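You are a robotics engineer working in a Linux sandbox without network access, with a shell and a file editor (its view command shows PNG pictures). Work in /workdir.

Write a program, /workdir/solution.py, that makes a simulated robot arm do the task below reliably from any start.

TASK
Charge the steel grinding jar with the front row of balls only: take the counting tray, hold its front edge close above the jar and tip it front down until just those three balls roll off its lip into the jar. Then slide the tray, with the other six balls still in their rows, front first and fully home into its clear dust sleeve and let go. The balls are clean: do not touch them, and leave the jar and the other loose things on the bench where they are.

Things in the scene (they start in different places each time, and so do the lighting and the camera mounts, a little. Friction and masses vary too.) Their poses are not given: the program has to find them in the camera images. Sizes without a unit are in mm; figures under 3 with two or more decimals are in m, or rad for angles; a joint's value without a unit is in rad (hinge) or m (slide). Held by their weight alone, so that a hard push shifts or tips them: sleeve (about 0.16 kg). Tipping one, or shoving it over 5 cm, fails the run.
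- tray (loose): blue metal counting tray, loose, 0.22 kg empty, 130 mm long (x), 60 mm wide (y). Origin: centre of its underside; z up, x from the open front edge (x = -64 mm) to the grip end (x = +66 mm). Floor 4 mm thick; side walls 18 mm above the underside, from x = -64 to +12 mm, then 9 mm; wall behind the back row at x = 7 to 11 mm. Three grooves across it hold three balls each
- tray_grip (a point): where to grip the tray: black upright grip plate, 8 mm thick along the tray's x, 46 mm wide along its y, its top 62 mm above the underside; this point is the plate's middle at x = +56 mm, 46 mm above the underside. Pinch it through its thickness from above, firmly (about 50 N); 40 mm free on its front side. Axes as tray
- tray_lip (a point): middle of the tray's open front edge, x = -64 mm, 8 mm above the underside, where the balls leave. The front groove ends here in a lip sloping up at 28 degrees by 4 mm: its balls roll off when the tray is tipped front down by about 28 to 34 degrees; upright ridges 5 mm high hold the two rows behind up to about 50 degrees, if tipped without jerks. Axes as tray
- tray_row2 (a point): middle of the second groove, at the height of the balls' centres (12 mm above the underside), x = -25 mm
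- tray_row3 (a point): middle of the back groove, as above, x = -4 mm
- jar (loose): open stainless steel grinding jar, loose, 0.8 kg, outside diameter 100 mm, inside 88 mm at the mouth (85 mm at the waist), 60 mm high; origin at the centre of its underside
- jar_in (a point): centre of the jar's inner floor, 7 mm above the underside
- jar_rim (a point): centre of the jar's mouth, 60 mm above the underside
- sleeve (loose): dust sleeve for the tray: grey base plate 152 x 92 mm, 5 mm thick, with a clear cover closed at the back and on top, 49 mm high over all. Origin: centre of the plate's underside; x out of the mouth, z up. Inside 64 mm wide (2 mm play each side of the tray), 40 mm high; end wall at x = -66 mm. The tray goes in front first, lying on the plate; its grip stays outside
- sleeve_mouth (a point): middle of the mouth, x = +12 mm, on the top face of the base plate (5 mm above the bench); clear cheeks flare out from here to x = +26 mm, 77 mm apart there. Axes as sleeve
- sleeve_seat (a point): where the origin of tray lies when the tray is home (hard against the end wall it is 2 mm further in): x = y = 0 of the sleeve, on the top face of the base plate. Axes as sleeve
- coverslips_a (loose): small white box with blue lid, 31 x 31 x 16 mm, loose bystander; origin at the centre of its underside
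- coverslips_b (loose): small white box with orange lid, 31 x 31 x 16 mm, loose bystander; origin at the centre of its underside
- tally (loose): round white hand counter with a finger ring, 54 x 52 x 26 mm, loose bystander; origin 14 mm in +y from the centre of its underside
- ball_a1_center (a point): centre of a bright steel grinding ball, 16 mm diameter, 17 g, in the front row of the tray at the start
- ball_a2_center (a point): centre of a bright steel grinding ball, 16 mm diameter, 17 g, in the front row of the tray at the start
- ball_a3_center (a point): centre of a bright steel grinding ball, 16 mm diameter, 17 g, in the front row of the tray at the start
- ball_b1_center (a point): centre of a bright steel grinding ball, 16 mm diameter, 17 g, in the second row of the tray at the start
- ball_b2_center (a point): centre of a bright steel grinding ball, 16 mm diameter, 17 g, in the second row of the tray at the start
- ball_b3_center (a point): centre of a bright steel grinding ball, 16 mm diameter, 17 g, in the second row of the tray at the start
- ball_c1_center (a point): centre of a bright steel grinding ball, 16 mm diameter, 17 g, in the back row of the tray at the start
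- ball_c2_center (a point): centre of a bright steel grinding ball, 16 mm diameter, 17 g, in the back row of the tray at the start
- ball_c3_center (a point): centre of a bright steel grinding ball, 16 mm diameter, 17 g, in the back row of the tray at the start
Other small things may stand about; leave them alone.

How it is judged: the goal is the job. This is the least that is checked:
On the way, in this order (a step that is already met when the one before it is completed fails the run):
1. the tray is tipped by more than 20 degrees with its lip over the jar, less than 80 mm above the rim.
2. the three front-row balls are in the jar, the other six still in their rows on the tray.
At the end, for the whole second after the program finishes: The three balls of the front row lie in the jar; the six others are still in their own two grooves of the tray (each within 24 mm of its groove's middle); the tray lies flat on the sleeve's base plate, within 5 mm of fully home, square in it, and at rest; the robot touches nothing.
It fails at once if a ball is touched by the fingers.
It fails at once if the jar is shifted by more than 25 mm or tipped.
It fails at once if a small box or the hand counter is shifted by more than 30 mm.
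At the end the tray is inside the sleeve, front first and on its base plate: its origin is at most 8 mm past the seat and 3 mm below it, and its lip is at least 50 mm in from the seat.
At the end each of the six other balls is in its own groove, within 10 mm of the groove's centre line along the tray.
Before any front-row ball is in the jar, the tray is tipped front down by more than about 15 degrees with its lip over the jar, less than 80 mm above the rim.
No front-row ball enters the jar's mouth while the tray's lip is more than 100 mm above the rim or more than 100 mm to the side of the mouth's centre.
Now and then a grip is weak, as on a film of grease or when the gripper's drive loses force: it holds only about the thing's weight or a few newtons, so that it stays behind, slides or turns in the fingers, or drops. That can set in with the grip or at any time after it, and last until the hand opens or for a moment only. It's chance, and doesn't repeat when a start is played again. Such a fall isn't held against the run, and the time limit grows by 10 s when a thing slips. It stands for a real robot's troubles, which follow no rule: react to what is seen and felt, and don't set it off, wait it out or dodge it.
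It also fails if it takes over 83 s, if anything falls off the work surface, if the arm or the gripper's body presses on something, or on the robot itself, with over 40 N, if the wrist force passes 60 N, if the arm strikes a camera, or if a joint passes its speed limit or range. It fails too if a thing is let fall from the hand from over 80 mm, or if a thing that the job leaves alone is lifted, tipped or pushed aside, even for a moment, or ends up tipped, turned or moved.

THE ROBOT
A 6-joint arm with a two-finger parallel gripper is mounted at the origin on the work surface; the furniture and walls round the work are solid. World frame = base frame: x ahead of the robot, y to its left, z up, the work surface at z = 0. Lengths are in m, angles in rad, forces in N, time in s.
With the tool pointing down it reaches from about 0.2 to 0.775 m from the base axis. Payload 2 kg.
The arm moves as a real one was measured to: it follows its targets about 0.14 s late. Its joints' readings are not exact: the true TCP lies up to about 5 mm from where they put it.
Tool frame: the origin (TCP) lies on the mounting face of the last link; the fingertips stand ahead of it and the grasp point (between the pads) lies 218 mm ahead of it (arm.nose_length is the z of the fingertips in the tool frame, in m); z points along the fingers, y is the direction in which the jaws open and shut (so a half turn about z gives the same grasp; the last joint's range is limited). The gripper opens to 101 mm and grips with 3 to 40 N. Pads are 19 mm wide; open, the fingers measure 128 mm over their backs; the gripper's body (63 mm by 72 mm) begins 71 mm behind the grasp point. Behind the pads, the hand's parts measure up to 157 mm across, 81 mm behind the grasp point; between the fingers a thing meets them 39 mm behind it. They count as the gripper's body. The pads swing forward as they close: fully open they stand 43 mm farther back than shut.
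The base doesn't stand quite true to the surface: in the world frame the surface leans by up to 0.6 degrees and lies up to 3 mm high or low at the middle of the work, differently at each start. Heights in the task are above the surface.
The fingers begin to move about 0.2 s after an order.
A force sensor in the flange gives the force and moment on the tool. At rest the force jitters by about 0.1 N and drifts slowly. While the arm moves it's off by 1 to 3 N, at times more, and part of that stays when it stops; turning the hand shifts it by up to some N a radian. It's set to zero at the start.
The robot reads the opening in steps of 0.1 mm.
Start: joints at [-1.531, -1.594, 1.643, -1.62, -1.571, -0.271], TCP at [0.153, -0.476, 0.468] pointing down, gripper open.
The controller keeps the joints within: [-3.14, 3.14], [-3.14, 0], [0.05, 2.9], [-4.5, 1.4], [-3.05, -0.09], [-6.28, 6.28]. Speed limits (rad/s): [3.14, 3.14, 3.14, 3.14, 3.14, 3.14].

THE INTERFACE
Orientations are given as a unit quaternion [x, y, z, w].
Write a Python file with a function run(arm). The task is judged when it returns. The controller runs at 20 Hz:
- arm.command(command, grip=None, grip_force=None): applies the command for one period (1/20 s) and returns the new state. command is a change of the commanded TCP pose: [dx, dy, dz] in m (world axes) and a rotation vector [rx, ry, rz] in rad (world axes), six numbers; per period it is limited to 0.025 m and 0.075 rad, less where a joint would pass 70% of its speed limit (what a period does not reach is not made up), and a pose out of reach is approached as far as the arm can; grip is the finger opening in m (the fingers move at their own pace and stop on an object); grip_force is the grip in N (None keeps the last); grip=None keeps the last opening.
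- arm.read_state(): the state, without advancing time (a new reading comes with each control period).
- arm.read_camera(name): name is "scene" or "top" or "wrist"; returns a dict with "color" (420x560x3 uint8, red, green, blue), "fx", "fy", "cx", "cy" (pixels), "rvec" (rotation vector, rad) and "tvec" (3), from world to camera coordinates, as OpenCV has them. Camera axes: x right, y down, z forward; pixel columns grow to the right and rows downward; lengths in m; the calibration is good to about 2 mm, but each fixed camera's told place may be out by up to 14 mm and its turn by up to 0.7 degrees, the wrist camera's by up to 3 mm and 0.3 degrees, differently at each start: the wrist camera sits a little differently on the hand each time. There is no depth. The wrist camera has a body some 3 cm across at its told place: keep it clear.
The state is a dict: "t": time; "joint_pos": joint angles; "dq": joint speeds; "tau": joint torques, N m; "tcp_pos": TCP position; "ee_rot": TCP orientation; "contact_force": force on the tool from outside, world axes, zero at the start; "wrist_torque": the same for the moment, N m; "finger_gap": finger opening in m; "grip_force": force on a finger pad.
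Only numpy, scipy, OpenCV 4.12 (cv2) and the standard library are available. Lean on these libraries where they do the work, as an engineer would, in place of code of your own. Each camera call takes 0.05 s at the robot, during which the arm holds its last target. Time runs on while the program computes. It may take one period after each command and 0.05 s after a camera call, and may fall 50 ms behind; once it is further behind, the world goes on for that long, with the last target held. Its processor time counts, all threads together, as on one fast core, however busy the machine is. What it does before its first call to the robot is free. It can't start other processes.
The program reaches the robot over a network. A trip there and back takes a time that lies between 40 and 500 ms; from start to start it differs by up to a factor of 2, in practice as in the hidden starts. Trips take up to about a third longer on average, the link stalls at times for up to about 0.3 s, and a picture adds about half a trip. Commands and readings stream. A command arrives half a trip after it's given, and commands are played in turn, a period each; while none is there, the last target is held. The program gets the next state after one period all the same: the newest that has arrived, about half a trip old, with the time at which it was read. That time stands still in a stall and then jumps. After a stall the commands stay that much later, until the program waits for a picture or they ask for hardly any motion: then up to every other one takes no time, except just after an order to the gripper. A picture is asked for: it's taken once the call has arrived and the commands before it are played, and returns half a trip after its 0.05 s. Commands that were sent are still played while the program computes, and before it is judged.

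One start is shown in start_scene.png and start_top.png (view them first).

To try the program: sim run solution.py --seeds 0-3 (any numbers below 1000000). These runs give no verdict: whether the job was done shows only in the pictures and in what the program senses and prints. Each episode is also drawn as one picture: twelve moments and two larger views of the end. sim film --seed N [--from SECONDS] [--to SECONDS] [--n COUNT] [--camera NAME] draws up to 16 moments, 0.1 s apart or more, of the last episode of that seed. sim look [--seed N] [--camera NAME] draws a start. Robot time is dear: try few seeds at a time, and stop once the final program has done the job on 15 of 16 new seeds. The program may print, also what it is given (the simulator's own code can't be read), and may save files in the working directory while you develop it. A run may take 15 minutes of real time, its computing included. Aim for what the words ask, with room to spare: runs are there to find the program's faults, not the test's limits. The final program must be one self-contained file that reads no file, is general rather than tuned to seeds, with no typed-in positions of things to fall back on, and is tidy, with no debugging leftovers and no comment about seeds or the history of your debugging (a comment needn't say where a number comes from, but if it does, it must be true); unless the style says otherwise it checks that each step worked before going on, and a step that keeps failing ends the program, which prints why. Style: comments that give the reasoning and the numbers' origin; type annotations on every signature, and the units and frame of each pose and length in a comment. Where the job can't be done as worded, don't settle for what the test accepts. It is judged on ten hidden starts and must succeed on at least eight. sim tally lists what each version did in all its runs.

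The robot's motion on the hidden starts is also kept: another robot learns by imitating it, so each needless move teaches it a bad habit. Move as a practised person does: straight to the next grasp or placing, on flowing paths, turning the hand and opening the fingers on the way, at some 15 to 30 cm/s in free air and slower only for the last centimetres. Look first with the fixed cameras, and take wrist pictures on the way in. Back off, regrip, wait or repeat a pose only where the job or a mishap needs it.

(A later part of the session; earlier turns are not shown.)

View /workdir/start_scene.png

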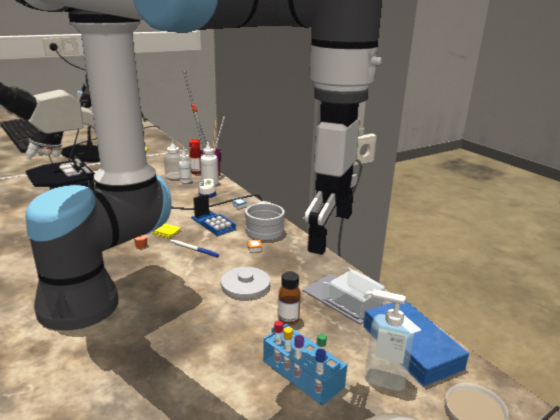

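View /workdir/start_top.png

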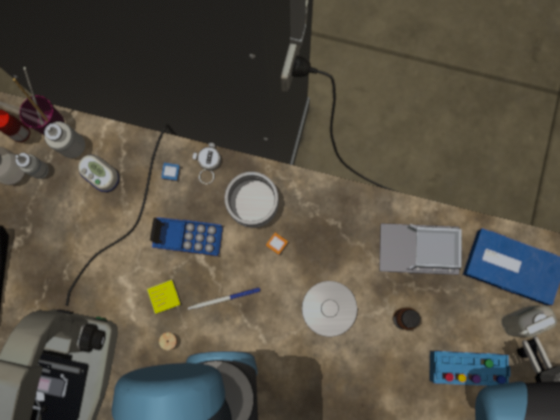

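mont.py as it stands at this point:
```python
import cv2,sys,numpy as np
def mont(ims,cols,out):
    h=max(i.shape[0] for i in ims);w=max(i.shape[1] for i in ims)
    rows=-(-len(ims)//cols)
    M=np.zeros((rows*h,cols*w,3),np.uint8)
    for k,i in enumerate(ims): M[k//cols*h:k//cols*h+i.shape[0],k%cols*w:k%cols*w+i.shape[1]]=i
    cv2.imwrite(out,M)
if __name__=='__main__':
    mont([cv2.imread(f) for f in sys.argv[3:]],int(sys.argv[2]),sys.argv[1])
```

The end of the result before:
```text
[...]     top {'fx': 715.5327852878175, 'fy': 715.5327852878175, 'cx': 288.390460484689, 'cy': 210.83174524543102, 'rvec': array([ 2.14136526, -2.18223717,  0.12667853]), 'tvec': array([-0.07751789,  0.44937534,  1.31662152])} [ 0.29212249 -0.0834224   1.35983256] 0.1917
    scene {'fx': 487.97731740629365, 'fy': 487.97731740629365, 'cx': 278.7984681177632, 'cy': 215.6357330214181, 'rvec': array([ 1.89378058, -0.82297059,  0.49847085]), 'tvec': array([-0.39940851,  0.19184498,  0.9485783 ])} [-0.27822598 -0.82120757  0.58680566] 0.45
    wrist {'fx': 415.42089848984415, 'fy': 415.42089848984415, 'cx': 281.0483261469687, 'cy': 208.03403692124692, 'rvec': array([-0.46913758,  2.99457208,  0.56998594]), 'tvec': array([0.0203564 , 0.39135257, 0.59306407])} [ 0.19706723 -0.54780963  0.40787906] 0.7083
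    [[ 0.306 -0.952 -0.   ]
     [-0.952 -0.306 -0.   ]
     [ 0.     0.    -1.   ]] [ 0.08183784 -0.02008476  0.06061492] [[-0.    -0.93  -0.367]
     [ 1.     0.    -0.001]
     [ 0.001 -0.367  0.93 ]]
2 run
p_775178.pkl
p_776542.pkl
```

```bash
cd /workdir; cat > ortho.py <<'E'
import pickle,cv2,numpy as np,glob
def ortho(c,z,x0,x1,y0,y1,res):
    xs=np.arange(x1,x0,-res); ys=np.arange(y1,y0,-res)
    X,Y=np.meshgrid(xs,ys,indexing='ij'); P=np.stack([X,Y,0*X+z],-1)
    Rm=cv2.Rodrigues(np.array(c['rvec']))[0]; p=P@Rm.T+c['tvec']
    return cv2.remap(c['color'][...,::-1].copy(),(c['fx']*p[...,0]/p[...,2]+c['cx']).astype('f4'),(c['fy']*p[...,1]/p[...,2]+c['cy']).astype('f4'),cv2.INTER_CUBIC)
if __name__=='__main__':
    d=pickle.load(open('data/p_776542.pkl','rb'))
    im=ortho(d['top'],0,0,0.8,-0.6,0.5,0.0007)
    for x in np.arange(0,0.8,0.1):
        cv2.line(im,(0,int((0.8-x)/.0007)),(30,int((0.8-x)/.0007)),(0,255,0));cv2.putText(im,'%.1f'%x,(30,int((0.8-x)/.0007)),0,.5,(0,255,0))
    for y in np.arange(-.6,0.5,0.1):
        cv2.line(im,(int((0.5-y)/.0007),0),(int((0.5-y)/.0007),30),(0,255,0));cv2.putText(im,'%.1f'%y,(int((0.5-y)/.0007),40),0,.5,(0,255,0))
    cv2.imwrite('m1.png',im)
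E
python3 ortho.py; ls pics
```

View /workdir/m1.png

```text
look_1.png
look_10.png
look_11.png
look_12.png
look_13.png
look_14.png
look_15.png
look_16.png
look_17.png
look_18.png
look_2.png
look_3.png
look_4.png
look_5.png
look_6.png
look_7.png
look_8.png
look_9.png
```

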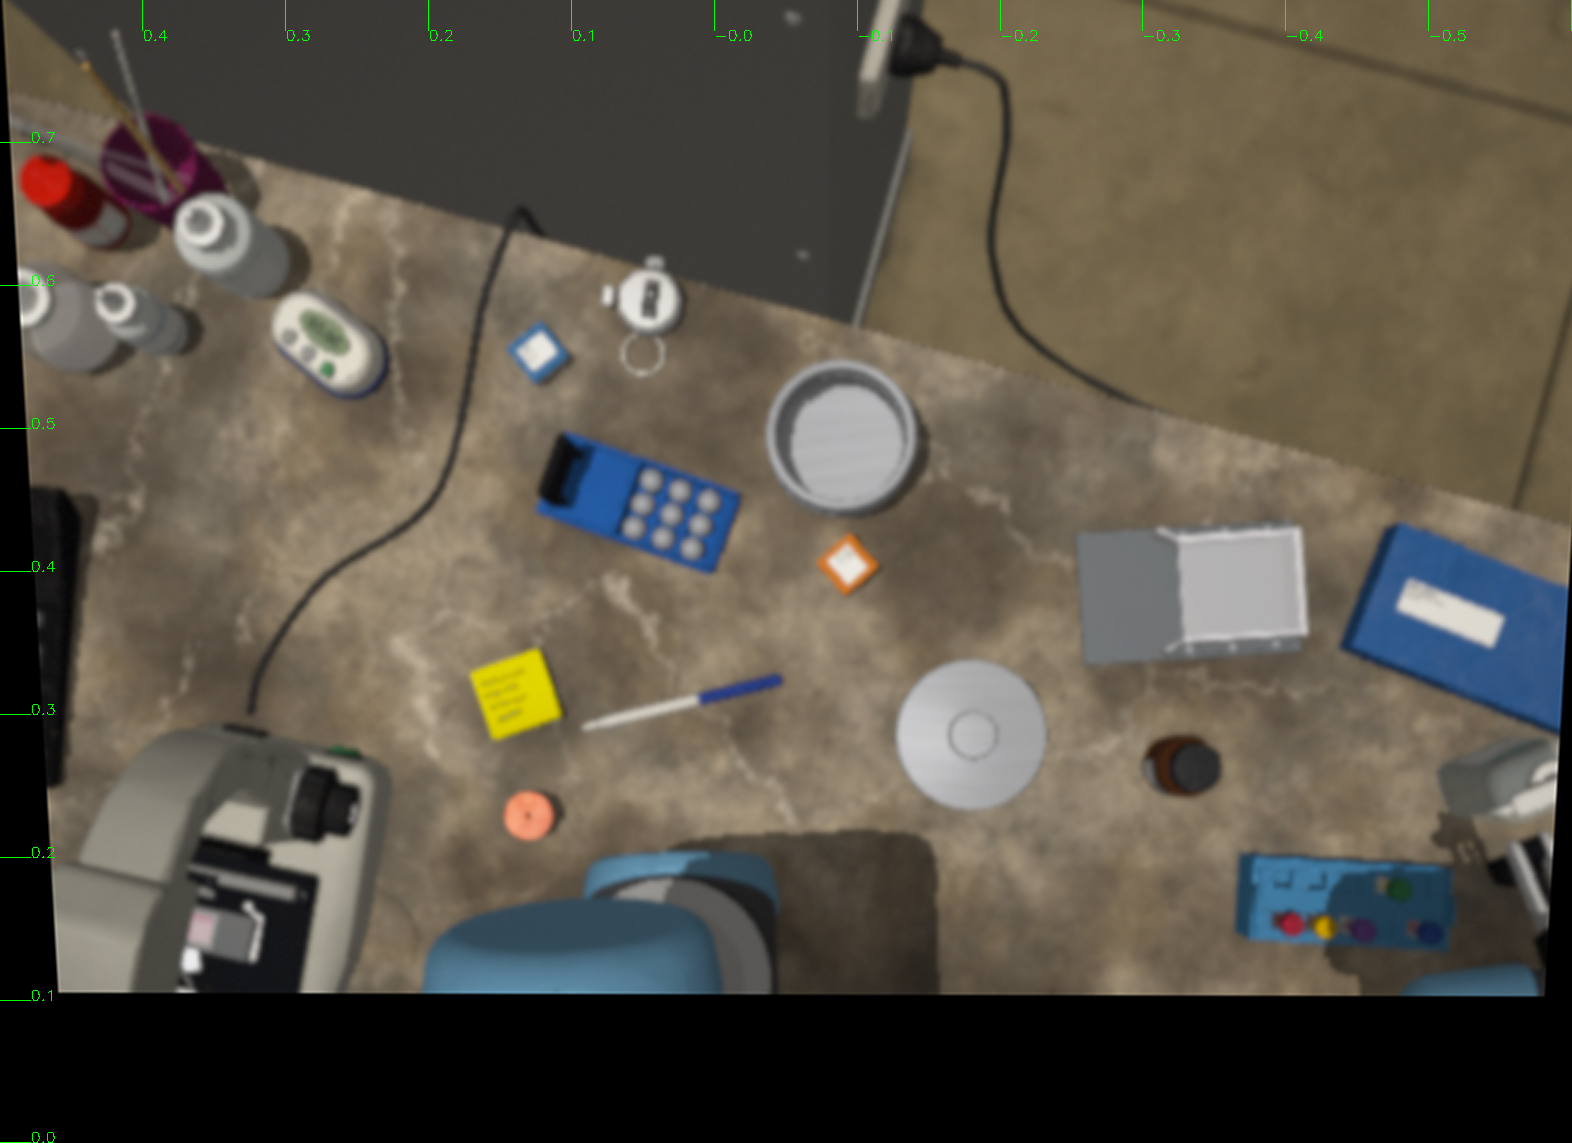

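```bash
cd /workdir; mkdir -p tops; for s in $(seq 0 47); do f=$(sim look --seed $s --camera top | awk '{print $2}'); mv $f tops/t$(printf %02d $s).png; done; python3 -c "
import cv2,glob
from mont import mont
mont([cv2.imread(f)[120:360,130:510] for f in sorted(glob.glob('tops/*'))[6:36]],5,'m1.png')"
```

View /workdir/m1.png

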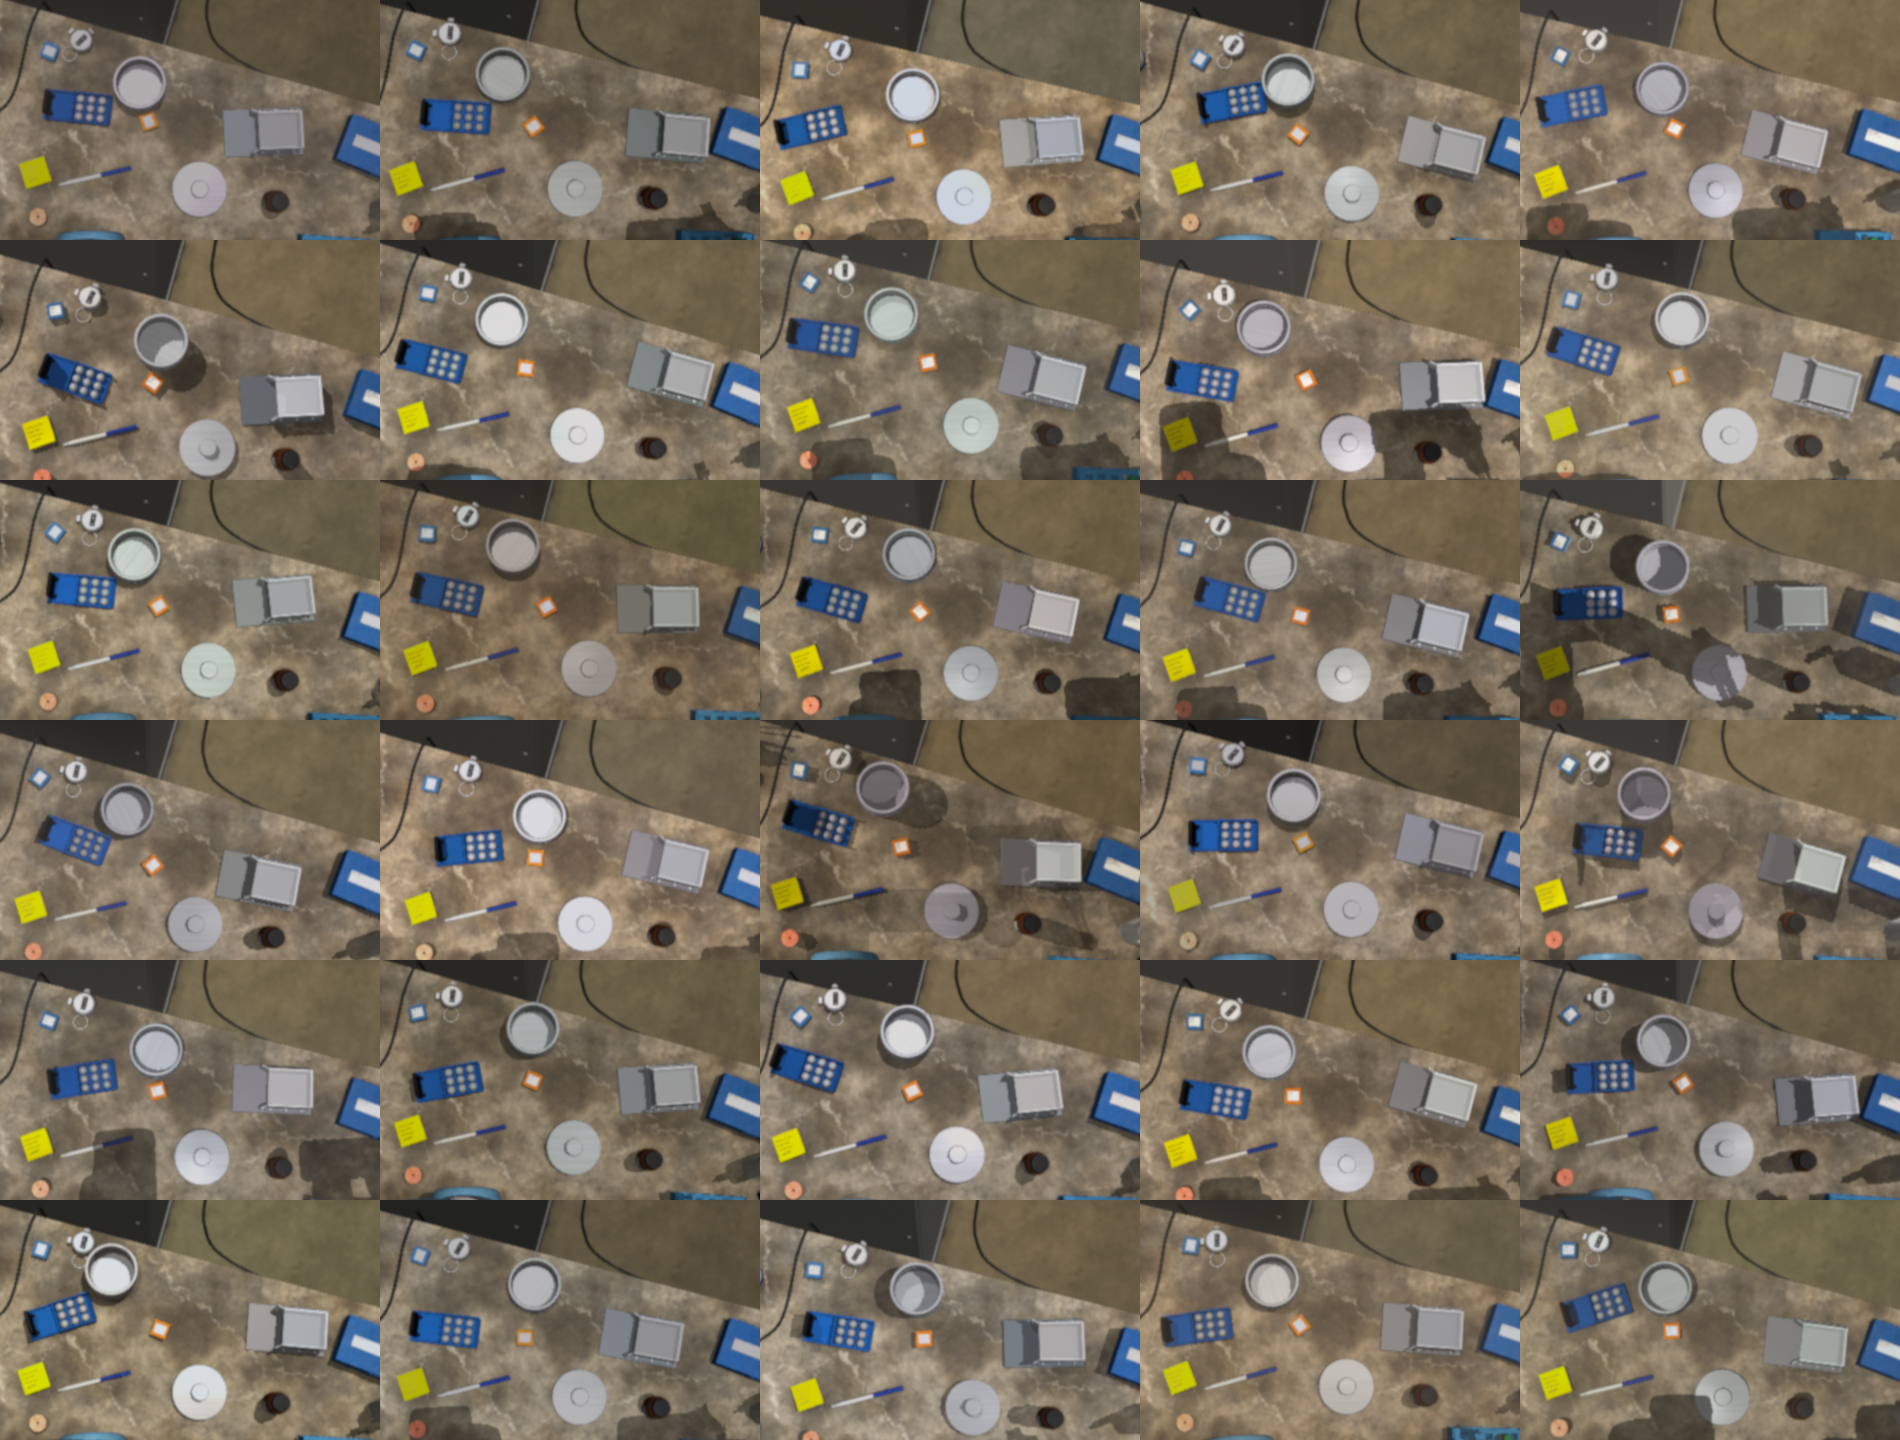

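```bash
cd /workdir; python3 -c "
import cv2,glob,numpy as np
from mont import mont
def f(p):
    i=cv2.imread(p)[120:360,130:510].astype('f4')+4
    c=np.log(i[...,0]/i[...,2])
    return cv2.applyColorMap(np.clip((c+.6)*255,0,255).astype('u1'),cv2.COLORMAP_TURBO)
mont([f(p) for p in sorted(glob.glob('tops/*'))[6:36]],5,'m1.png')
mont([cv2.resize(cv2.imread('pics/look_%d.png'%k)[90:300,0:150],None,fx=4,fy=4,interpolation=cv2.INTER_CUBIC) for k in (3,12,18)]+[cv2.resize(cv2.imread('pics/look_%d.png'%k)[245:335,290:390],None,fx=6,fy=6,interpolation=cv2.INTER_CUBIC) for k in (2,11,17)],3,'m2.png')"
```

View /workdir/m1.png

View /workdir/m2.png

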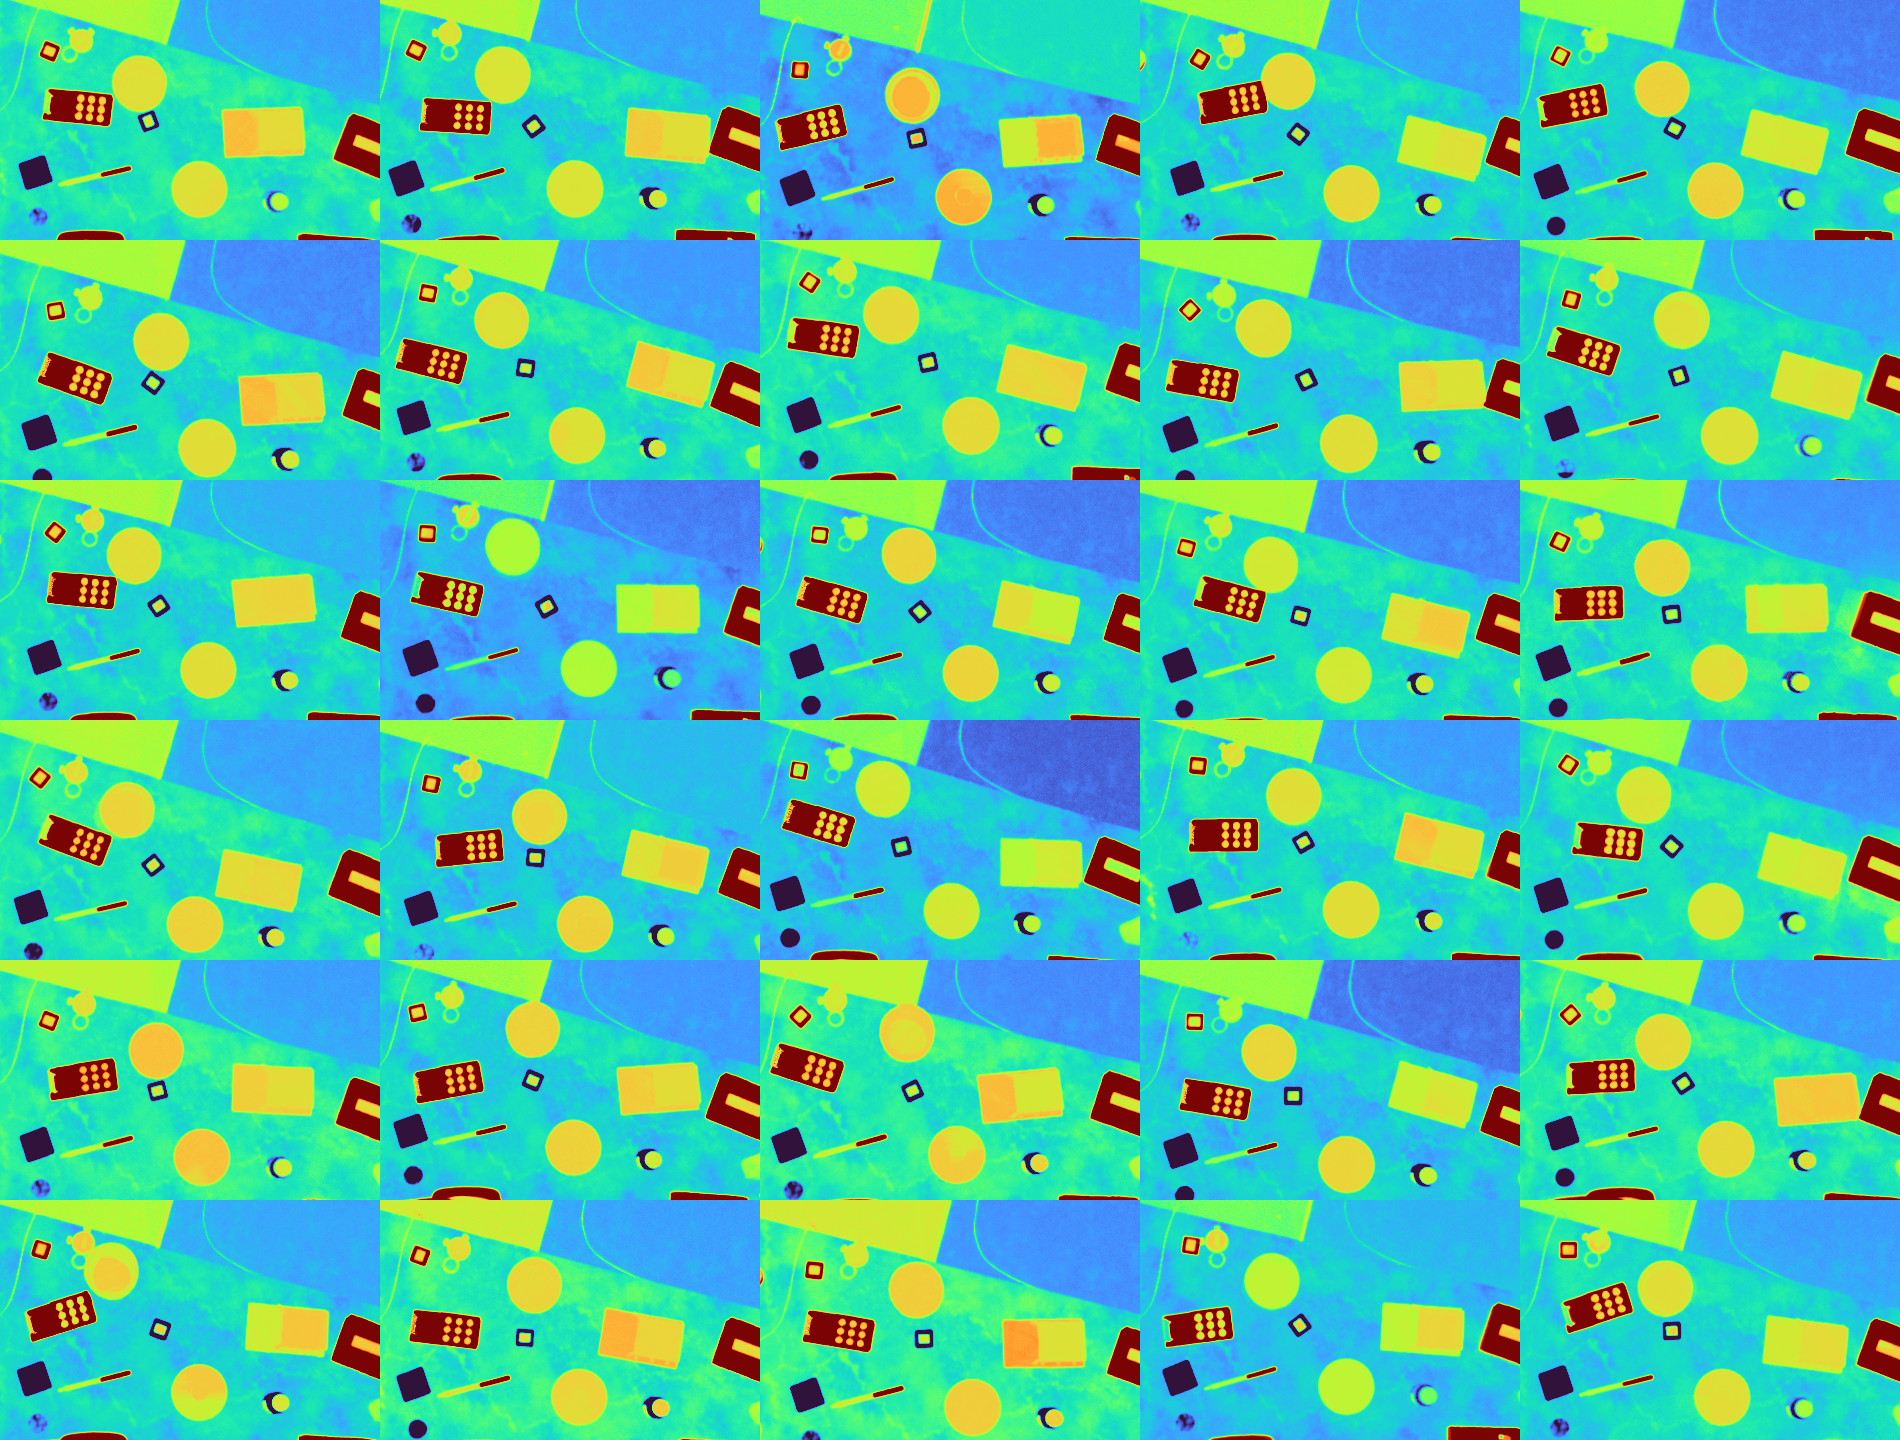

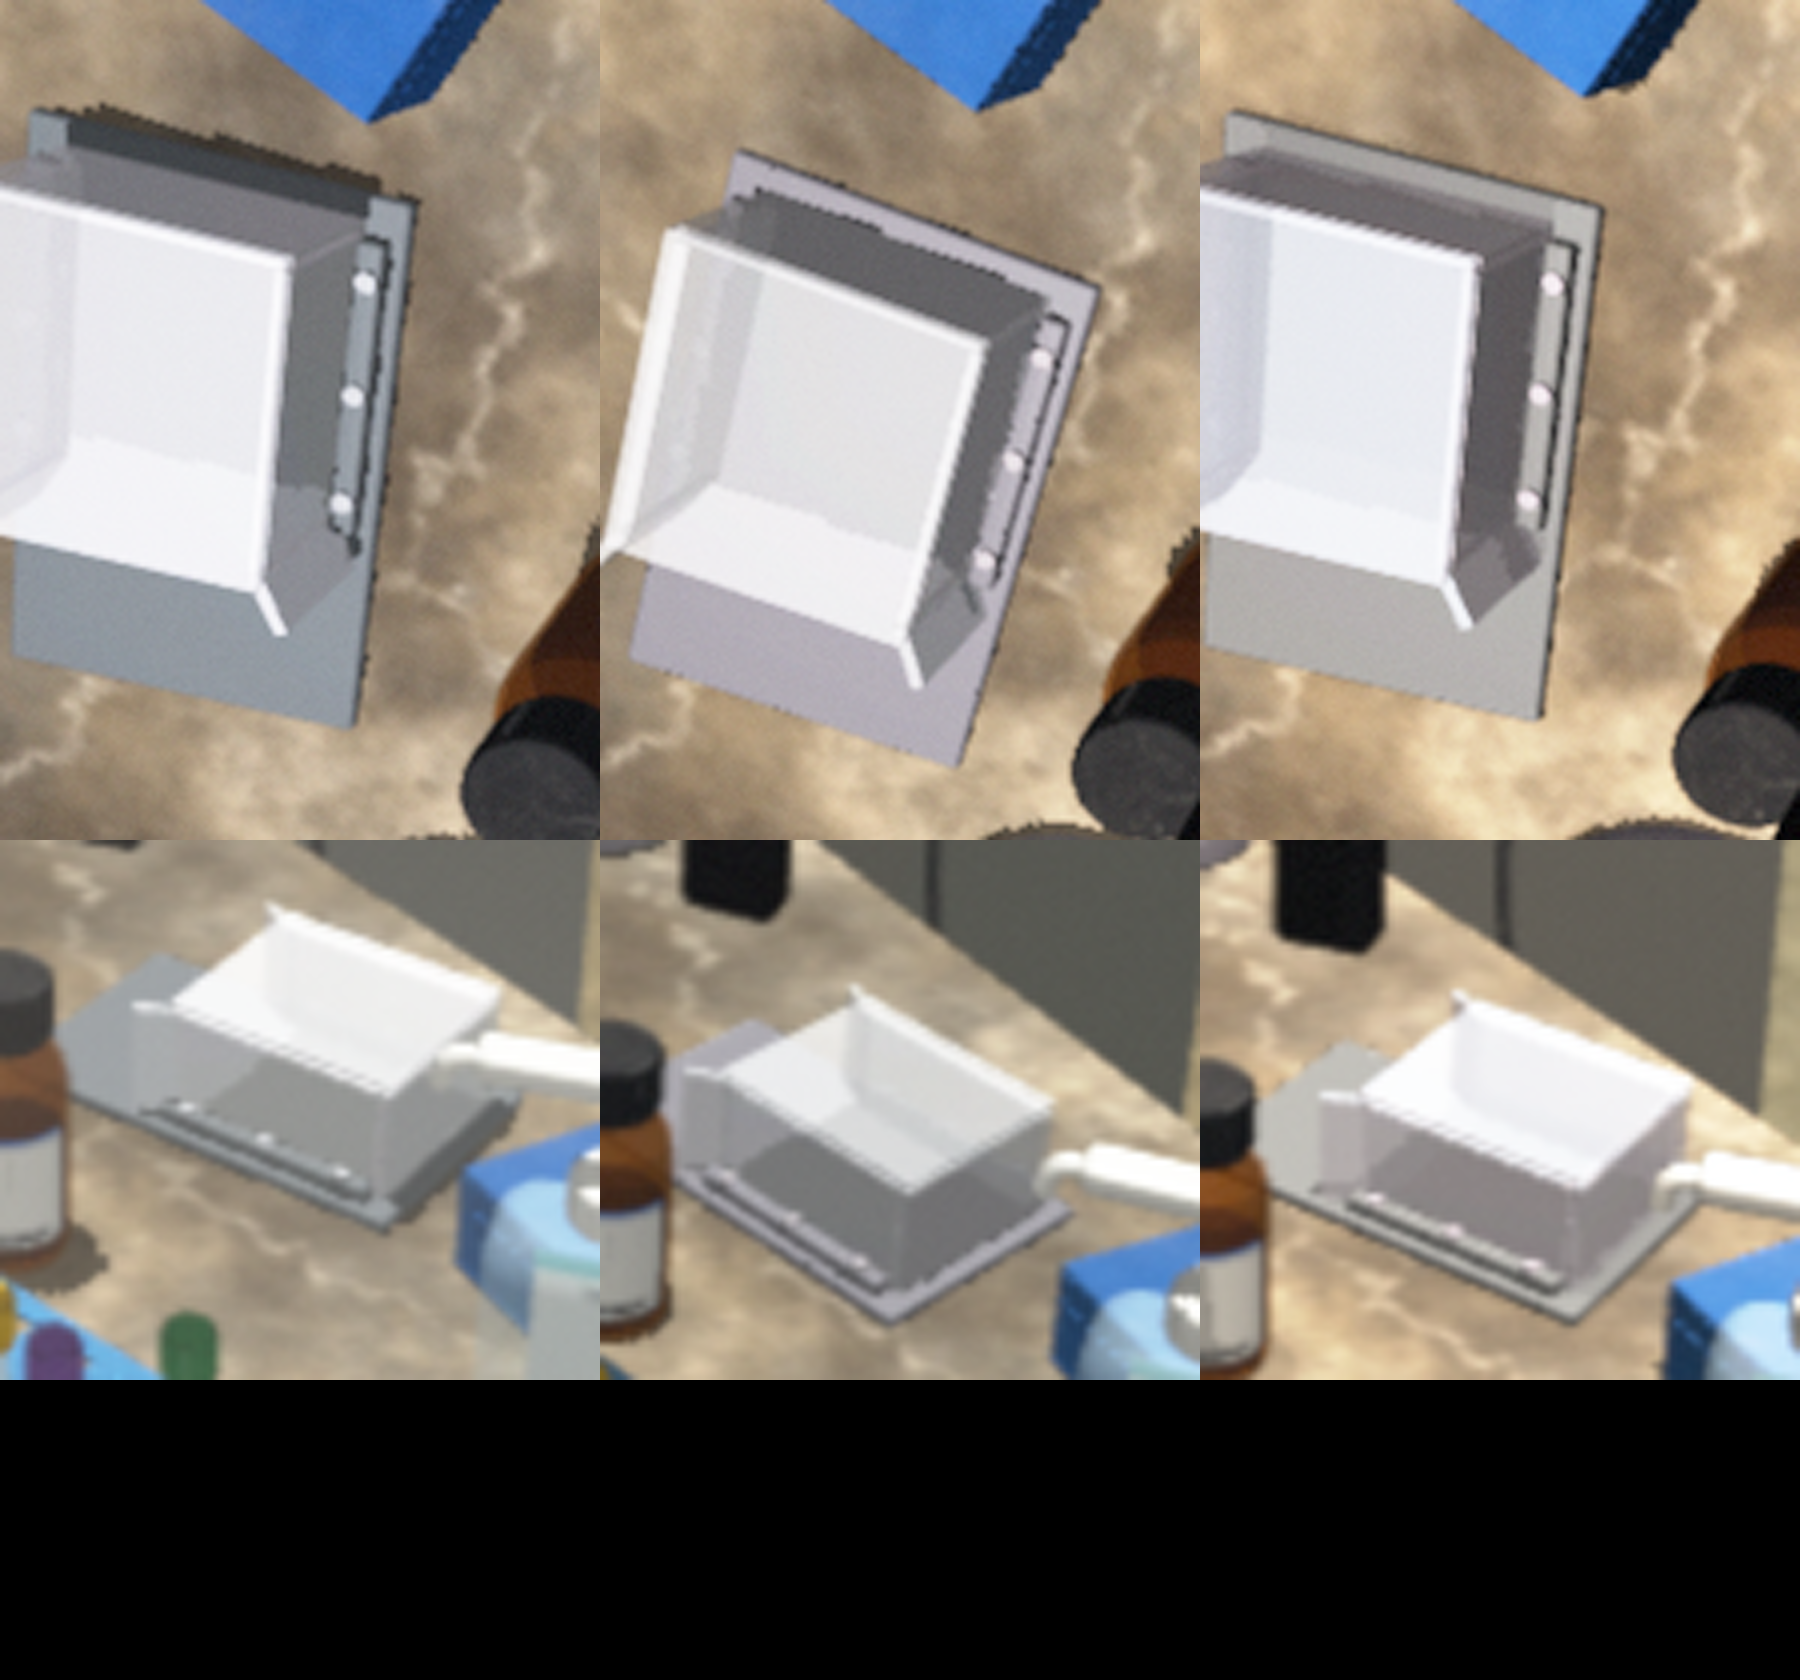

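```bash
cd /workdir; cat > base.py <<'E'
import cv2, numpy as np
from scipy.spatial.transform import Rotation
from scipy.ndimage import convolve1d
cv2.setNumThreads(1)
def pose(p,yaw=0.,tilt=0.):
    T=np.eye(4); T[:3,:3]=Rotation.from_euler('ZY',[yaw,-tilt]).as_matrix(); T[:3,3]=p; return T
def apply(T,p): return np.asarray(p)@T[:3,:3].T+T[:3,3]
class View:
    def __init__(s,c):
        s.rgb=c['color'].astype('f4'); s.f=np.array([c['fx'],c['fy']]); s.c=np.array([c['cx'],c['cy']])
        s.T=np.eye(4); s.T[:3,:3]=Rotation.from_rotvec(np.ravel(c['rvec'])).as_matrix(); s.T[:3,3]=np.ravel(c['tvec'])
        s.blue=np.log((s.rgb[...,2]+4)/(s.rgb[...,0]+4))
    def project(s,p):
        q=apply(s.T,p); return q[...,:2]/q[...,2:]*s.f+s.c
    def on_plane(s,px,z):
        W=np.linalg.inv(s.T); px=np.reshape(px,(-1,2))
        r=np.c_[(px-s.c)/s.f,np.ones(len(px))]@W[:3,:3].T
        return W[:3,3]+r*((z-W[2,3])/r[:,2:])
def rect(v,px,z):
    (x,y),(a,b),ang=cv2.minAreaRect(v.on_plane(px,z)[:,:2].astype('f4'))
    return np.array([x,y,0]),np.array([max(a,b),min(a,b)]),np.radians(ang+(90 if b>a else 0))
def coarse(v):
    m=(v.blue>0.55).astype('u1')
    cs=[c for c in cv2.findContours(m,cv2.RETR_EXTERNAL,cv2.CHAIN_APPROX_NONE)[0] if len(c)>40]
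    c=min(cs,key=lambda c:np.abs(rect(v,c,.01)[1]-[.13,.06]).sum())
    p,sz,yaw=rect(v,c,.01)
    fill=cv2.drawContours(np.zeros_like(m),[c],0,1,-1)
    holes=v.on_plane(np.argwhere((fill>m)&(v.rgb[...,0]>40))[:,::-1],.01).mean(0)
    if (holes-p)@[np.cos(yaw),np.sin(yaw),0]>0: yaw+=np.pi
    tray=pose(p,yaw)
    bench=np.median(v.blue[cv2.dilate(fill,np.ones((81,81),'u1'))>fill])
    b=cv2.medianBlur(v.blue,5)-bench
    grey=((b>.13)&(b<.65)).astype('u1')
    px=np.linalg.norm(apply(v.T,p))/v.f[0]
    core=(cv2.distanceTransform(grey,cv2.DIST_L2,5)*px>.036).astype('u1')
    rs=[(c,)+rect(v,c,.02) for c in cv2.findContours(core,cv2.RETR_EXTERNAL,cv2.CHAIN_APPROX_NONE)[0]]
    sl=min(rs,key=lambda r:np.abs(r[2]+.072-[.152,.092]).sum())
    g=np.log(v.rgb.mean(2)+4); gm=np.hypot(cv2.Sobel(g,-1,1,0),cv2.Sobel(g,-1,0,1))/8
    def busy(P): 
        uv=v.project(P).astype('f4').reshape(1,-1,2); return cv2.remap(gm,uv,None,cv2.INTER_LINEAR).reshape(P.shape[:-1])
    a=np.linspace(0,2*np.pi,48,endpoint=False); ring=np.stack([np.cos(a),np.sin(a),0*a],-1)[None]*np.linspace(.034,.044,6)[:,None,None]
    js=[(np.median(busy(ring+rect(v,r[0],.055)[0]+[0,0,.055]).max(0)),rect(v,r[0],.055)[0],r[2]) for r in rs if np.abs(r[2]+.072-.102).max()<.018]
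    js.sort(key=lambda j:-j[0])
    G=np.stack(np.meshgrid(np.linspace(-.06,-.03,10),np.linspace(-.038,.038,30),[.03]),-1)
    sc=[busy(apply(pose(sl[1],sl[3]+k*np.pi),G)).mean() for k in (0,1)]
    sleeve=pose(sl[1],sl[3]+np.pi*np.argmax(sc))
    return tray,pose(js[0][1]),sleeve,dict(sz=sz,js=[(round(float(j[0]),3),(j[2]+.072).round(3)) for j in js],ssz=sl[2]+.072,sc=np.sort(sc),bench=bench)
def yaw_of(T): return np.arctan2(T[1,0],T[0,0])
GRASP=np.eye(4); GRASP[:3,:3]=[[0,1,0],[1,0,0],[0,0,-1]]; GRASP[:3,3]=[.056,0,.046+.218]
class Robot:
    def __init__(s,arm):
        s.arm=arm; s.state=arm.read_state(); s.target=s.tool()
    def tool(s):
        T=pose(s.state['tcp_pos']); T[:3,:3]=Rotation.from_quat(s.state['ee_rot']).as_matrix(); return T
    def step(s,T,**k):
        d=np.r_[T[:3,3]-s.target[:3,3],Rotation.from_matrix(T[:3,:3]@s.target[:3,:3].T).as_rotvec()]
        s.state=s.arm.command(d,**k); s.target=T
    def move(s,legs):
        R0=s.target[:3,:3]; q=[np.r_[s.target[:3,3],0,0,0]]; t=[0]
        for T,v in legs:
            q.append(np.r_[T[:3,3],Rotation.from_matrix(T[:3,:3]@R0.T).as_rotvec()]); d=q[-1]-q[-2]
            t.append(t[-1]+max(np.linalg.norm(d[:3])/v,np.linalg.norm(d[3:])/.9,1e-3))
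        ts=np.arange(-5,t[-1]/.05+6)*.05; Q=np.stack([np.interp(ts,t,c) for c in np.array(q).T],1)
        w=np.hanning(13)[1:-1]; Q=convolve1d(Q,w/w.sum(),axis=0,mode='nearest')
        for x in Q[1:]:
            T=pose(x[:3]); T[:3,:3]=Rotation.from_rotvec(x[3:]).as_matrix()@R0; s.step(T)
E
cat > t_coarse.py <<'E'
from base import *
import pickle,glob
np.set_printoptions(precision=3,suppress=True,linewidth=250)
c=pickle.load(open('data/p_776542.pkl','rb'))['top']
for f in sorted(glob.glob('tops/*')):
    c['color']=cv2.imread(f)[...,::-1]; t,j,s,i=coarse(View(c))
    print(f[5:8],t[:2,3],round(np.degrees(yaw_of(t))),j[:2,3],s[:2,3],round(np.degrees(yaw_of(s))),*i.values())
E
python3 t_coarse.py
cat > rec.py <<'E'

# ---- development recorder
import pickle as _pk, time as _tm, traceback as _tb
_run=run
class _Rec:
    def __init__(s,a): s.a=a; s.nose_length=a.nose_length; s.log=[]; s.pics=[]
    def read_state(s): return s.a.read_state()
    def command(s,c,grip=None,grip_force=None):
        st=s.a.command(c,grip=grip,grip_force=grip_force); s.log.append((np.array(c),grip,grip_force,st)); return st
    def read_camera(s,n):
        c=s.a.read_camera(n); s.pics.append((n,c,s.a.read_state(),len(s.log))); return c
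def run(arm):
    r=_Rec(arm)
    try: _run(r)
    except Exception: print(_tb.format_exc())
    finally:
        fn='data/r_%06d_%d.pkl'%(abs(r.pics[0][1]['tvec'][1])*1e6,_tm.time()%100000)
        _pk.dump((r.log,r.pics),open(fn,'wb')); print(fn)
E
cat > p2.py <<'E'
def run(arm):
    r=Robot(arm)
    t,j,s,i=coarse(View(arm.read_camera('top'))); arm.read_camera('scene')
    r.step(r.target,grip=.034,grip_force=40)
    up=lambda z:pose([0,0,z])
    def pic():
        arm.read_camera('wrist')
    r.move([(up(.09)@t@GRASP,.28)]); pic()
    for k in range(8): r.step(r.target)
    pic()
    r.move([(up(.05)@t@GRASP,.15)]); pic()
    r.move([(up(.10)@t@pose([-.06,0,0])@GRASP,.15)]); pic()
    r.step(r.target,grip=.008)
    r.move([(up(.1)@s@pose([.1,0,0])@GRASP,.25),(up(.015)@s@pose([.1,0,0])@GRASP,.15)]); pic()
    r.move([(up(.06)@s@pose([.05,0,0])@GRASP,.15),(up(.06)@s@pose([0,0,0])@GRASP,.15)]); pic()
    r.move([(up(.06)@s@pose([0.03,-0.04,0],.5)@GRASP,.15)]); pic()
E
cat base.py p2.py rec.py > dev.py; sim run dev.py --seeds 0; sim run dev.py --seeds 20
```

```text
t00 [0.447 0.052] 70 [ 0.485 -0.088] [ 0.384 -0.331] 93 [0.13 0.06] [(0.198, array([0.109, 0.107])), (0.008, array([0.109, 0.108]))] [0.162 0.097] [0.002 0.022] -0.28517893
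t01 [0.462 0.131] 109 [ 0.498 -0.02 ] [ 0.446 -0.335] 85 [0.13  0.061] [(0.192, array([0.109, 0.107])), (0.007, array([0.108, 0.107]))] [0.161 0.096] [0.009 0.034] -0.3522206
t02 [0.438 0.063] 75 [ 0.525 -0.025] [ 0.416 -0.316] 94 [0.127 0.058] [(0.193, array([0.109, 0.105])), (0.01, array([0.107, 0.105]))] [0.159 0.094] [0.002 0.028] -0.30477655
t03 [0.475 0.058] 88 [ 0.518 -0.073] [ 0.393 -0.311] 87 [0.129 0.06 ] [(0.179, array([0.105, 0.105])), (0.01, array([0.107, 0.105]))] [0.159 0.097] [0.002 0.022] -0.26646623
t04 [0.402 0.074] 88 [ 0.499 -0.056] [ 0.389 -0.29 ] 90 [0.131 0.06 ] [(0.21, array([0.109, 0.104])), (0.007, array([0.108, 0.107]))] [0.159 0.095] [0.003 0.028] -0.29322228
t05 [0.435 0.115] 80 [ 0.517 -0.057] [ 0.401 -0.304] 95 [0.126 0.059] [(0.213, array([0.108, 0.105])), (0.013, array([0.107, 0.106]))] [0.158 0.094] [0.008 0.023] -0.34377158
t06 [0.464 0.076] 85 [ 0.502 -0.044] [ 0.414 -0.278] 90 [0.126 0.058] [(0.175, array([0.106, 0.105])), (0.008, array([0.106, 0.105])), (0.0, array([0.114, 0.101]))] [0.157 0.095] [0.004 0.024] -0.2559334
t07 [0.447 0.08 ] 86 [ 0.519 -0.011] [ 0.407 -0.325] 84 [0.132 0.061] [(0.209, array([0.109, 0.107])), (0.007, array([0.108, 0.107]))] [0.164 0.097] [0.005 0.025] -0.28517893
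t08 [0.426 0.127] 103 [ 0.48  -0.067] [ 0.398 -0.311] 94 [0.127 0.059] [(0.191, array([0.107, 0.107])), (0.006, array([0.109, 0.108]))] [0.16  0.097] [0.005 0.021] -0.38612214
t09 [0.473 0.049] 101 [ 0.507 -0.059] [ 0.383 -0.349] 76 [0.128 0.06 ] [(0.234, array([0.108, 0.106])), (0.01, array([0.107, 0.106]))] [0.159 0.095] [0.003 0.033] -0.2974764
t10 [0.468 0.126] 101 [ 0.493 -0.048] [ 0.395 -0.28 ] 74 [0.127 0.059] [(0.163, array([0.106, 0.106])), (0.014, array([0.106, 0.106]))] [0.155 0.094] [0.007 0.022] -0.2992429
t11 [0.404 0.08 ] 70 [ 0.468 -0.084] [ 0.364 -0.311] 93 [0.13 0.06] [(0.152, array([0.109, 0.105])), (0.008, array([0.11 , 0.107]))] [0.162 0.098] [0.003 0.033] -0.2876821
t12 [0.438 0.126] 76 [ 0.509 -0.011] [ 0.409 -0.329] 74 [0.126 0.058] [(0.198, array([0.107, 0.105])), (0.013, array([0.106, 0.106])), (0.0, array([0.107, 0.096]))] [0.157 0.093] [0.004 0.032] -0.27353758
t13 [0.483 0.104] 81 [ 0.519 -0.028] [ 0.403 -0.312] 75 [0.128 0.06 ] [(0.163, array([0.109, 0.107])), (0.006, array([0.109, 0.108]))] [0.16  0.096] [0.004 0.02 ] -0.257412
t14 [0.401 0.104] 80 [ 0.493 -0.013] [ 0.389 -0.351] 92 [0.129 0.061] [(0.191, array([0.111, 0.106])), (0.007, array([0.11, 0.11]))] [0.164 0.097] [0.015 0.021] -0.3044892
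t15 [0.457 0.103] 71 [ 0.509 -0.086] [ 0.389 -0.339] 74 [0.127 0.059] [(0.147, array([0.109, 0.109])), (0.003, array([0.11 , 0.109]))] [0.162 0.097] [0.011 0.028] -0.29815337
t16 [0.458 0.068] 85 [ 0.517 -0.033] [ 0.436 -0.298] 94 [0.126 0.06 ] [(0.193, array([0.107, 0.107])), (0.012, array([0.106, 0.106]))] [0.157 0.094] [0.006 0.031] -0.2856639
t17 [0.451 0.096] 77 [ 0.534 -0.031] [ 0.42  -0.305] 88 [0.128 0.059] [(0.117, array([0.113, 0.106])), (0.006, array([0.109, 0.108]))] [0.161 0.096] [0.004 0.031] -0.3740489
t18 [0.441 0.087] 74 [ 0.519 -0.061] [ 0.414 -0.302] 77 [0.125 0.058] [(0.189, array([0.108, 0.105])), (0.012, array([0.107, 0.105]))] [0.157 0.095] [0.003 0.023] -0.30956474
t19 [0.441 0.053] 75 [ 0.501 -0.027] [ 0.389 -0.319] 76 [0.127 0.058] [(0.206, array([0.106, 0.103])), (0.015, array([0.106, 0.105]))] [0.157 0.094] [0.005 0.027] -0.27684772
t20 [0.434 0.093] 92 [ 0.494 -0.049] [ 0.421 -0.284] -90 [0.128 0.061] [(0.167, array([0.109, 0.106])), (0.02, array([0.106, 0.106]))] [0.157 0.095] [0.025 0.031] -0.27115276
t21 [0.439 0.081] 70 [ 0.49 -0.02] [ 0.36  -0.267] 78 [0.126 0.059] [(0.168, array([0.106, 0.105])), (0.011, array([0.106, 0.105]))] [0.155 0.094] [0.024 0.034] -0.25222477
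t22 [0.424 0.054] 95 [ 0.478 -0.08 ] [ 0.395 -0.319] 76 [0.126 0.058] [(0.171, array([0.105, 0.105])), (0.01, array([0.107, 0.105]))] [0.157 0.094] [0.012 0.024] -0.32492623
t23 [0.472 0.113] 73 [ 0.53  -0.012] [ 0.393 -0.31 ] 88 [0.127 0.06 ] [(0.17, array([0.109, 0.105])), (0.018, array([0.106, 0.106])), (0.0, array([0.117, 0.099]))] [0.159 0.094] [0.009 0.041] -0.34117076
t24 [0.448 0.064] 90 [ 0.516 -0.07 ] [ 0.426 -0.346] 76 [0.128 0.058] [(0.227, array([0.109, 0.106])), (0.004, array([0.109, 0.108]))] [0.161 0.096] [0.005 0.027] -0.28204826
t25 [0.437 0.057] 84 [ 0.518 -0.014] [ 0.387 -0.312] 73 [0.127 0.058] [(0.169, array([0.108, 0.107])), (0.015, array([0.107, 0.105])), (0.0, array([0.115, 0.087]))] [0.158 0.095] [0.005 0.033] -0.28030193
t26 [0.441 0.067] 99 [ 0.489 -0.074] [ 0.418 -0.295] 86 [0.128 0.06 ] [(0.185, array([0.107, 0.106])), (0.012, array([0.108, 0.107])), (0.0, array([0.108, 0.085]))] [0.158 0.094] [0.003 0.022] -0.24756207
t27 [0.436 0.094] 100 [ 0.529 -0.069] [ 0.421 -0.307] 94 [0.127 0.059] [(0.164, array([0.108, 0.105])), (0.014, array([0.106, 0.106]))] [0.157 0.095] [0.021 0.029] -0.3001046
t28 [0.464 0.135] 72 [ 0.523 -0.058] [ 0.408 -0.272] 95 [0.13  0.061] [(0.188, array([0.109, 0.109])), (0.007, array([0.109, 0.109]))] [0.159 0.097] [0.01 0.03] -0.24512249
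t29 [0.403 0.08 ] 80 [ 0.486 -0.025] [ 0.409 -0.334] 73 [0.127 0.059] [(0.152, array([0.107, 0.104])), (0.008, array([0.107, 0.106]))] [0.158 0.093] [0.003 0.025] -0.32074288
t30 [0.446 0.07 ] 92 [ 0.506 -0.051] [ 0.4   -0.341] -86 [0.126 0.059] [(0.166, array([0.106, 0.106])), (0.012, array([0.107, 0.106]))] [0.16  0.094] [0.029 0.045] -0.24934594
t31 [0.447 0.109] 108 [0.526 0.01 ] [ 0.418 -0.322] 86 [0.129 0.061] [(0.229, array([0.111, 0.105])), (0.011, array([0.108, 0.106]))] [0.157 0.094] [0.012 0.039] -0.2940719
t32 [0.422 0.099] 83 [ 0.499 -0.072] [ 0.402 -0.273] 79 [0.128 0.06 ] [(0.194, array([0.106, 0.105])), (0.01, array([0.107, 0.107]))] [0.157 0.095] [0.004 0.024] -0.23940407
t33 [0.419 0.073] 80 [ 0.49  -0.075] [ 0.393 -0.315] -90 [0.127 0.06 ] [(0.139, array([0.108, 0.104])), (0.008, array([0.107, 0.106]))] [0.158 0.095] [0.023 0.027] -0.22884153
t34 [0.426 0.113] 98 [ 0.507 -0.03 ] [ 0.419 -0.313] 85 [0.125 0.058] [(0.164, array([0.107, 0.106])), (0.009, array([0.108, 0.107]))] [0.16  0.096] [0.008 0.025] -0.33520722
t35 [0.464 0.079] 108 [ 0.494 -0.054] [ 0.39  -0.319] 82 [0.128 0.058] [(0.199, array([0.106, 0.106])), (0.009, array([0.107, 0.106]))] [0.159 0.095] [0.003 0.023] -0.2876821
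t36 [0.414 0.06 ] 86 [ 0.501 -0.075] [ 0.411 -0.305] 80 [0.127 0.059] [(0.183, array([0.108, 0.105])), (0.011, array([0.108, 0.107]))] [0.159 0.095] [0.004 0.028] -0.33508432
t37 [0.452 0.09 ] 97 [ 0.503 -0.058] [ 0.381 -0.313] 84 [0.129 0.06 ] [(0.171, array([0.107, 0.106])), (0.011, array([0.107, 0.106]))] [0.158 0.095] [0.002 0.026] -0.29500812
t38 [0.45  0.084] 72 [ 0.503 -0.093] [ 0.389 -0.352] 82 [0.128 0.06 ] [(0.168, array([0.109, 0.107])), (0.007, array([0.109, 0.108]))] [0.163 0.097] [0.002 0.023] -0.27983892
t39 [0.458 0.072] 83 [ 0.505 -0.077] [ 0.423 -0.299] 90 [0.127 0.06 ] [(0.147, array([0.108, 0.106])), (0.007, array([0.108, 0.107]))] [0.158 0.095] [0.002 0.02 ] -0.2922587
t40 [0.457 0.082] 71 [ 0.493 -0.076] [ 0.377 -0.35 ] 87 [0.128 0.059] [(0.183, array([0.111, 0.105])), (0.01, array([0.109, 0.108]))] [0.163 0.097] [0.006 0.023] -0.26543647
t41 [0.453 0.106] 102 [ 0.462 -0.015] [ 0.385 -0.323] 93 [0.128 0.06 ] [(0.167, array([0.109, 0.104])), (0.01, array([0.108, 0.107]))] [0.162 0.096] [0.003 0.025] -0.2727405
t42 [0.451 0.085] 97 [ 0.506 -0.052] [ 0.364 -0.327] 76 [0.128 0.059] [(0.175, array([0.11 , 0.105])), (0.014, array([0.109, 0.108])), (0.0, array([0.093, 0.086]))] [0.16  0.095] [0.004 0.027] -0.24583499
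t43 [0.462 0.045] 105 [ 0.509 -0.083] [ 0.398 -0.327] 81 [0.128 0.06 ] [(0.185, array([0.109, 0.105])), (0.011, array([0.107, 0.106]))] [0.16  0.097] [0.007 0.023] -0.37647754
t44 [0.438 0.087] 81 [ 0.485 -0.089] [ 0.405 -0.313] 84 [0.127 0.06 ] [(0.157, array([0.108, 0.105])), (0.008, array([0.108, 0.107]))] [0.159 0.097] [0.012 0.031] -0.32492623
t45 [0.419 0.075] 95 [ 0.495 -0.034] [ 0.389 -0.31 ] 78 [0.129 0.06 ] [(0.153, array([0.109, 0.105])), (0.009, array([0.109, 0.106]))] [0.16  0.095] [0.002 0.027] -0.30075416
t46 [0.436 0.085] 90 [ 0.514 -0.041] [ 0.425 -0.344] 94 [0.128 0.06 ] [(0.194, array([0.111, 0.107])), (0.007, array([0.11 , 0.108]))] [0.162 0.096] [0.008 0.024] -0.31923047
t47 [0.463 0.092] 76 [ 0.497 -0.059] [ 0.435 -0.322] 90 [0.13 0.06] [(0.179, array([0.109, 0.107])), (0.007, array([0.109, 0.109]))] [0.161 0.097] [0.004 0.021] -0.2602831
seed 0: ran (13.76 s)
  peaks (forces smoothed over 0.04 s; joint_speed as a share of its limit): {'wrist_N': 0.95, 'joint_speed': 0.53}
  printed:
    data/r_490911_17607.pkl
seed 0 drawn, picture: /workdir/pics/film_3_0.png
1 run
seed 20: ran (16.24 s)
  peaks (forces smoothed over 0.04 s; joint_speed as a share of its limit): {'wrist_N': 1.81, 'joint_speed': 0.52}
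  printed:
    data/r_471538_17627.pkl
seed 20 drawn, picture: /workdir/pics/film_4_20.png
1 run
/workdir/base.py:28: RuntimeWarning: Mean of empty slice.
  holes=v.on_plane(np.argwhere((fill>m)&(v.rgb[...,0]>40))[:,::-1],.01).mean(0)
numpy/_core/_methods.py:136: RuntimeWarning: invalid value encountered in divide
  ret = um.true_divide(
```

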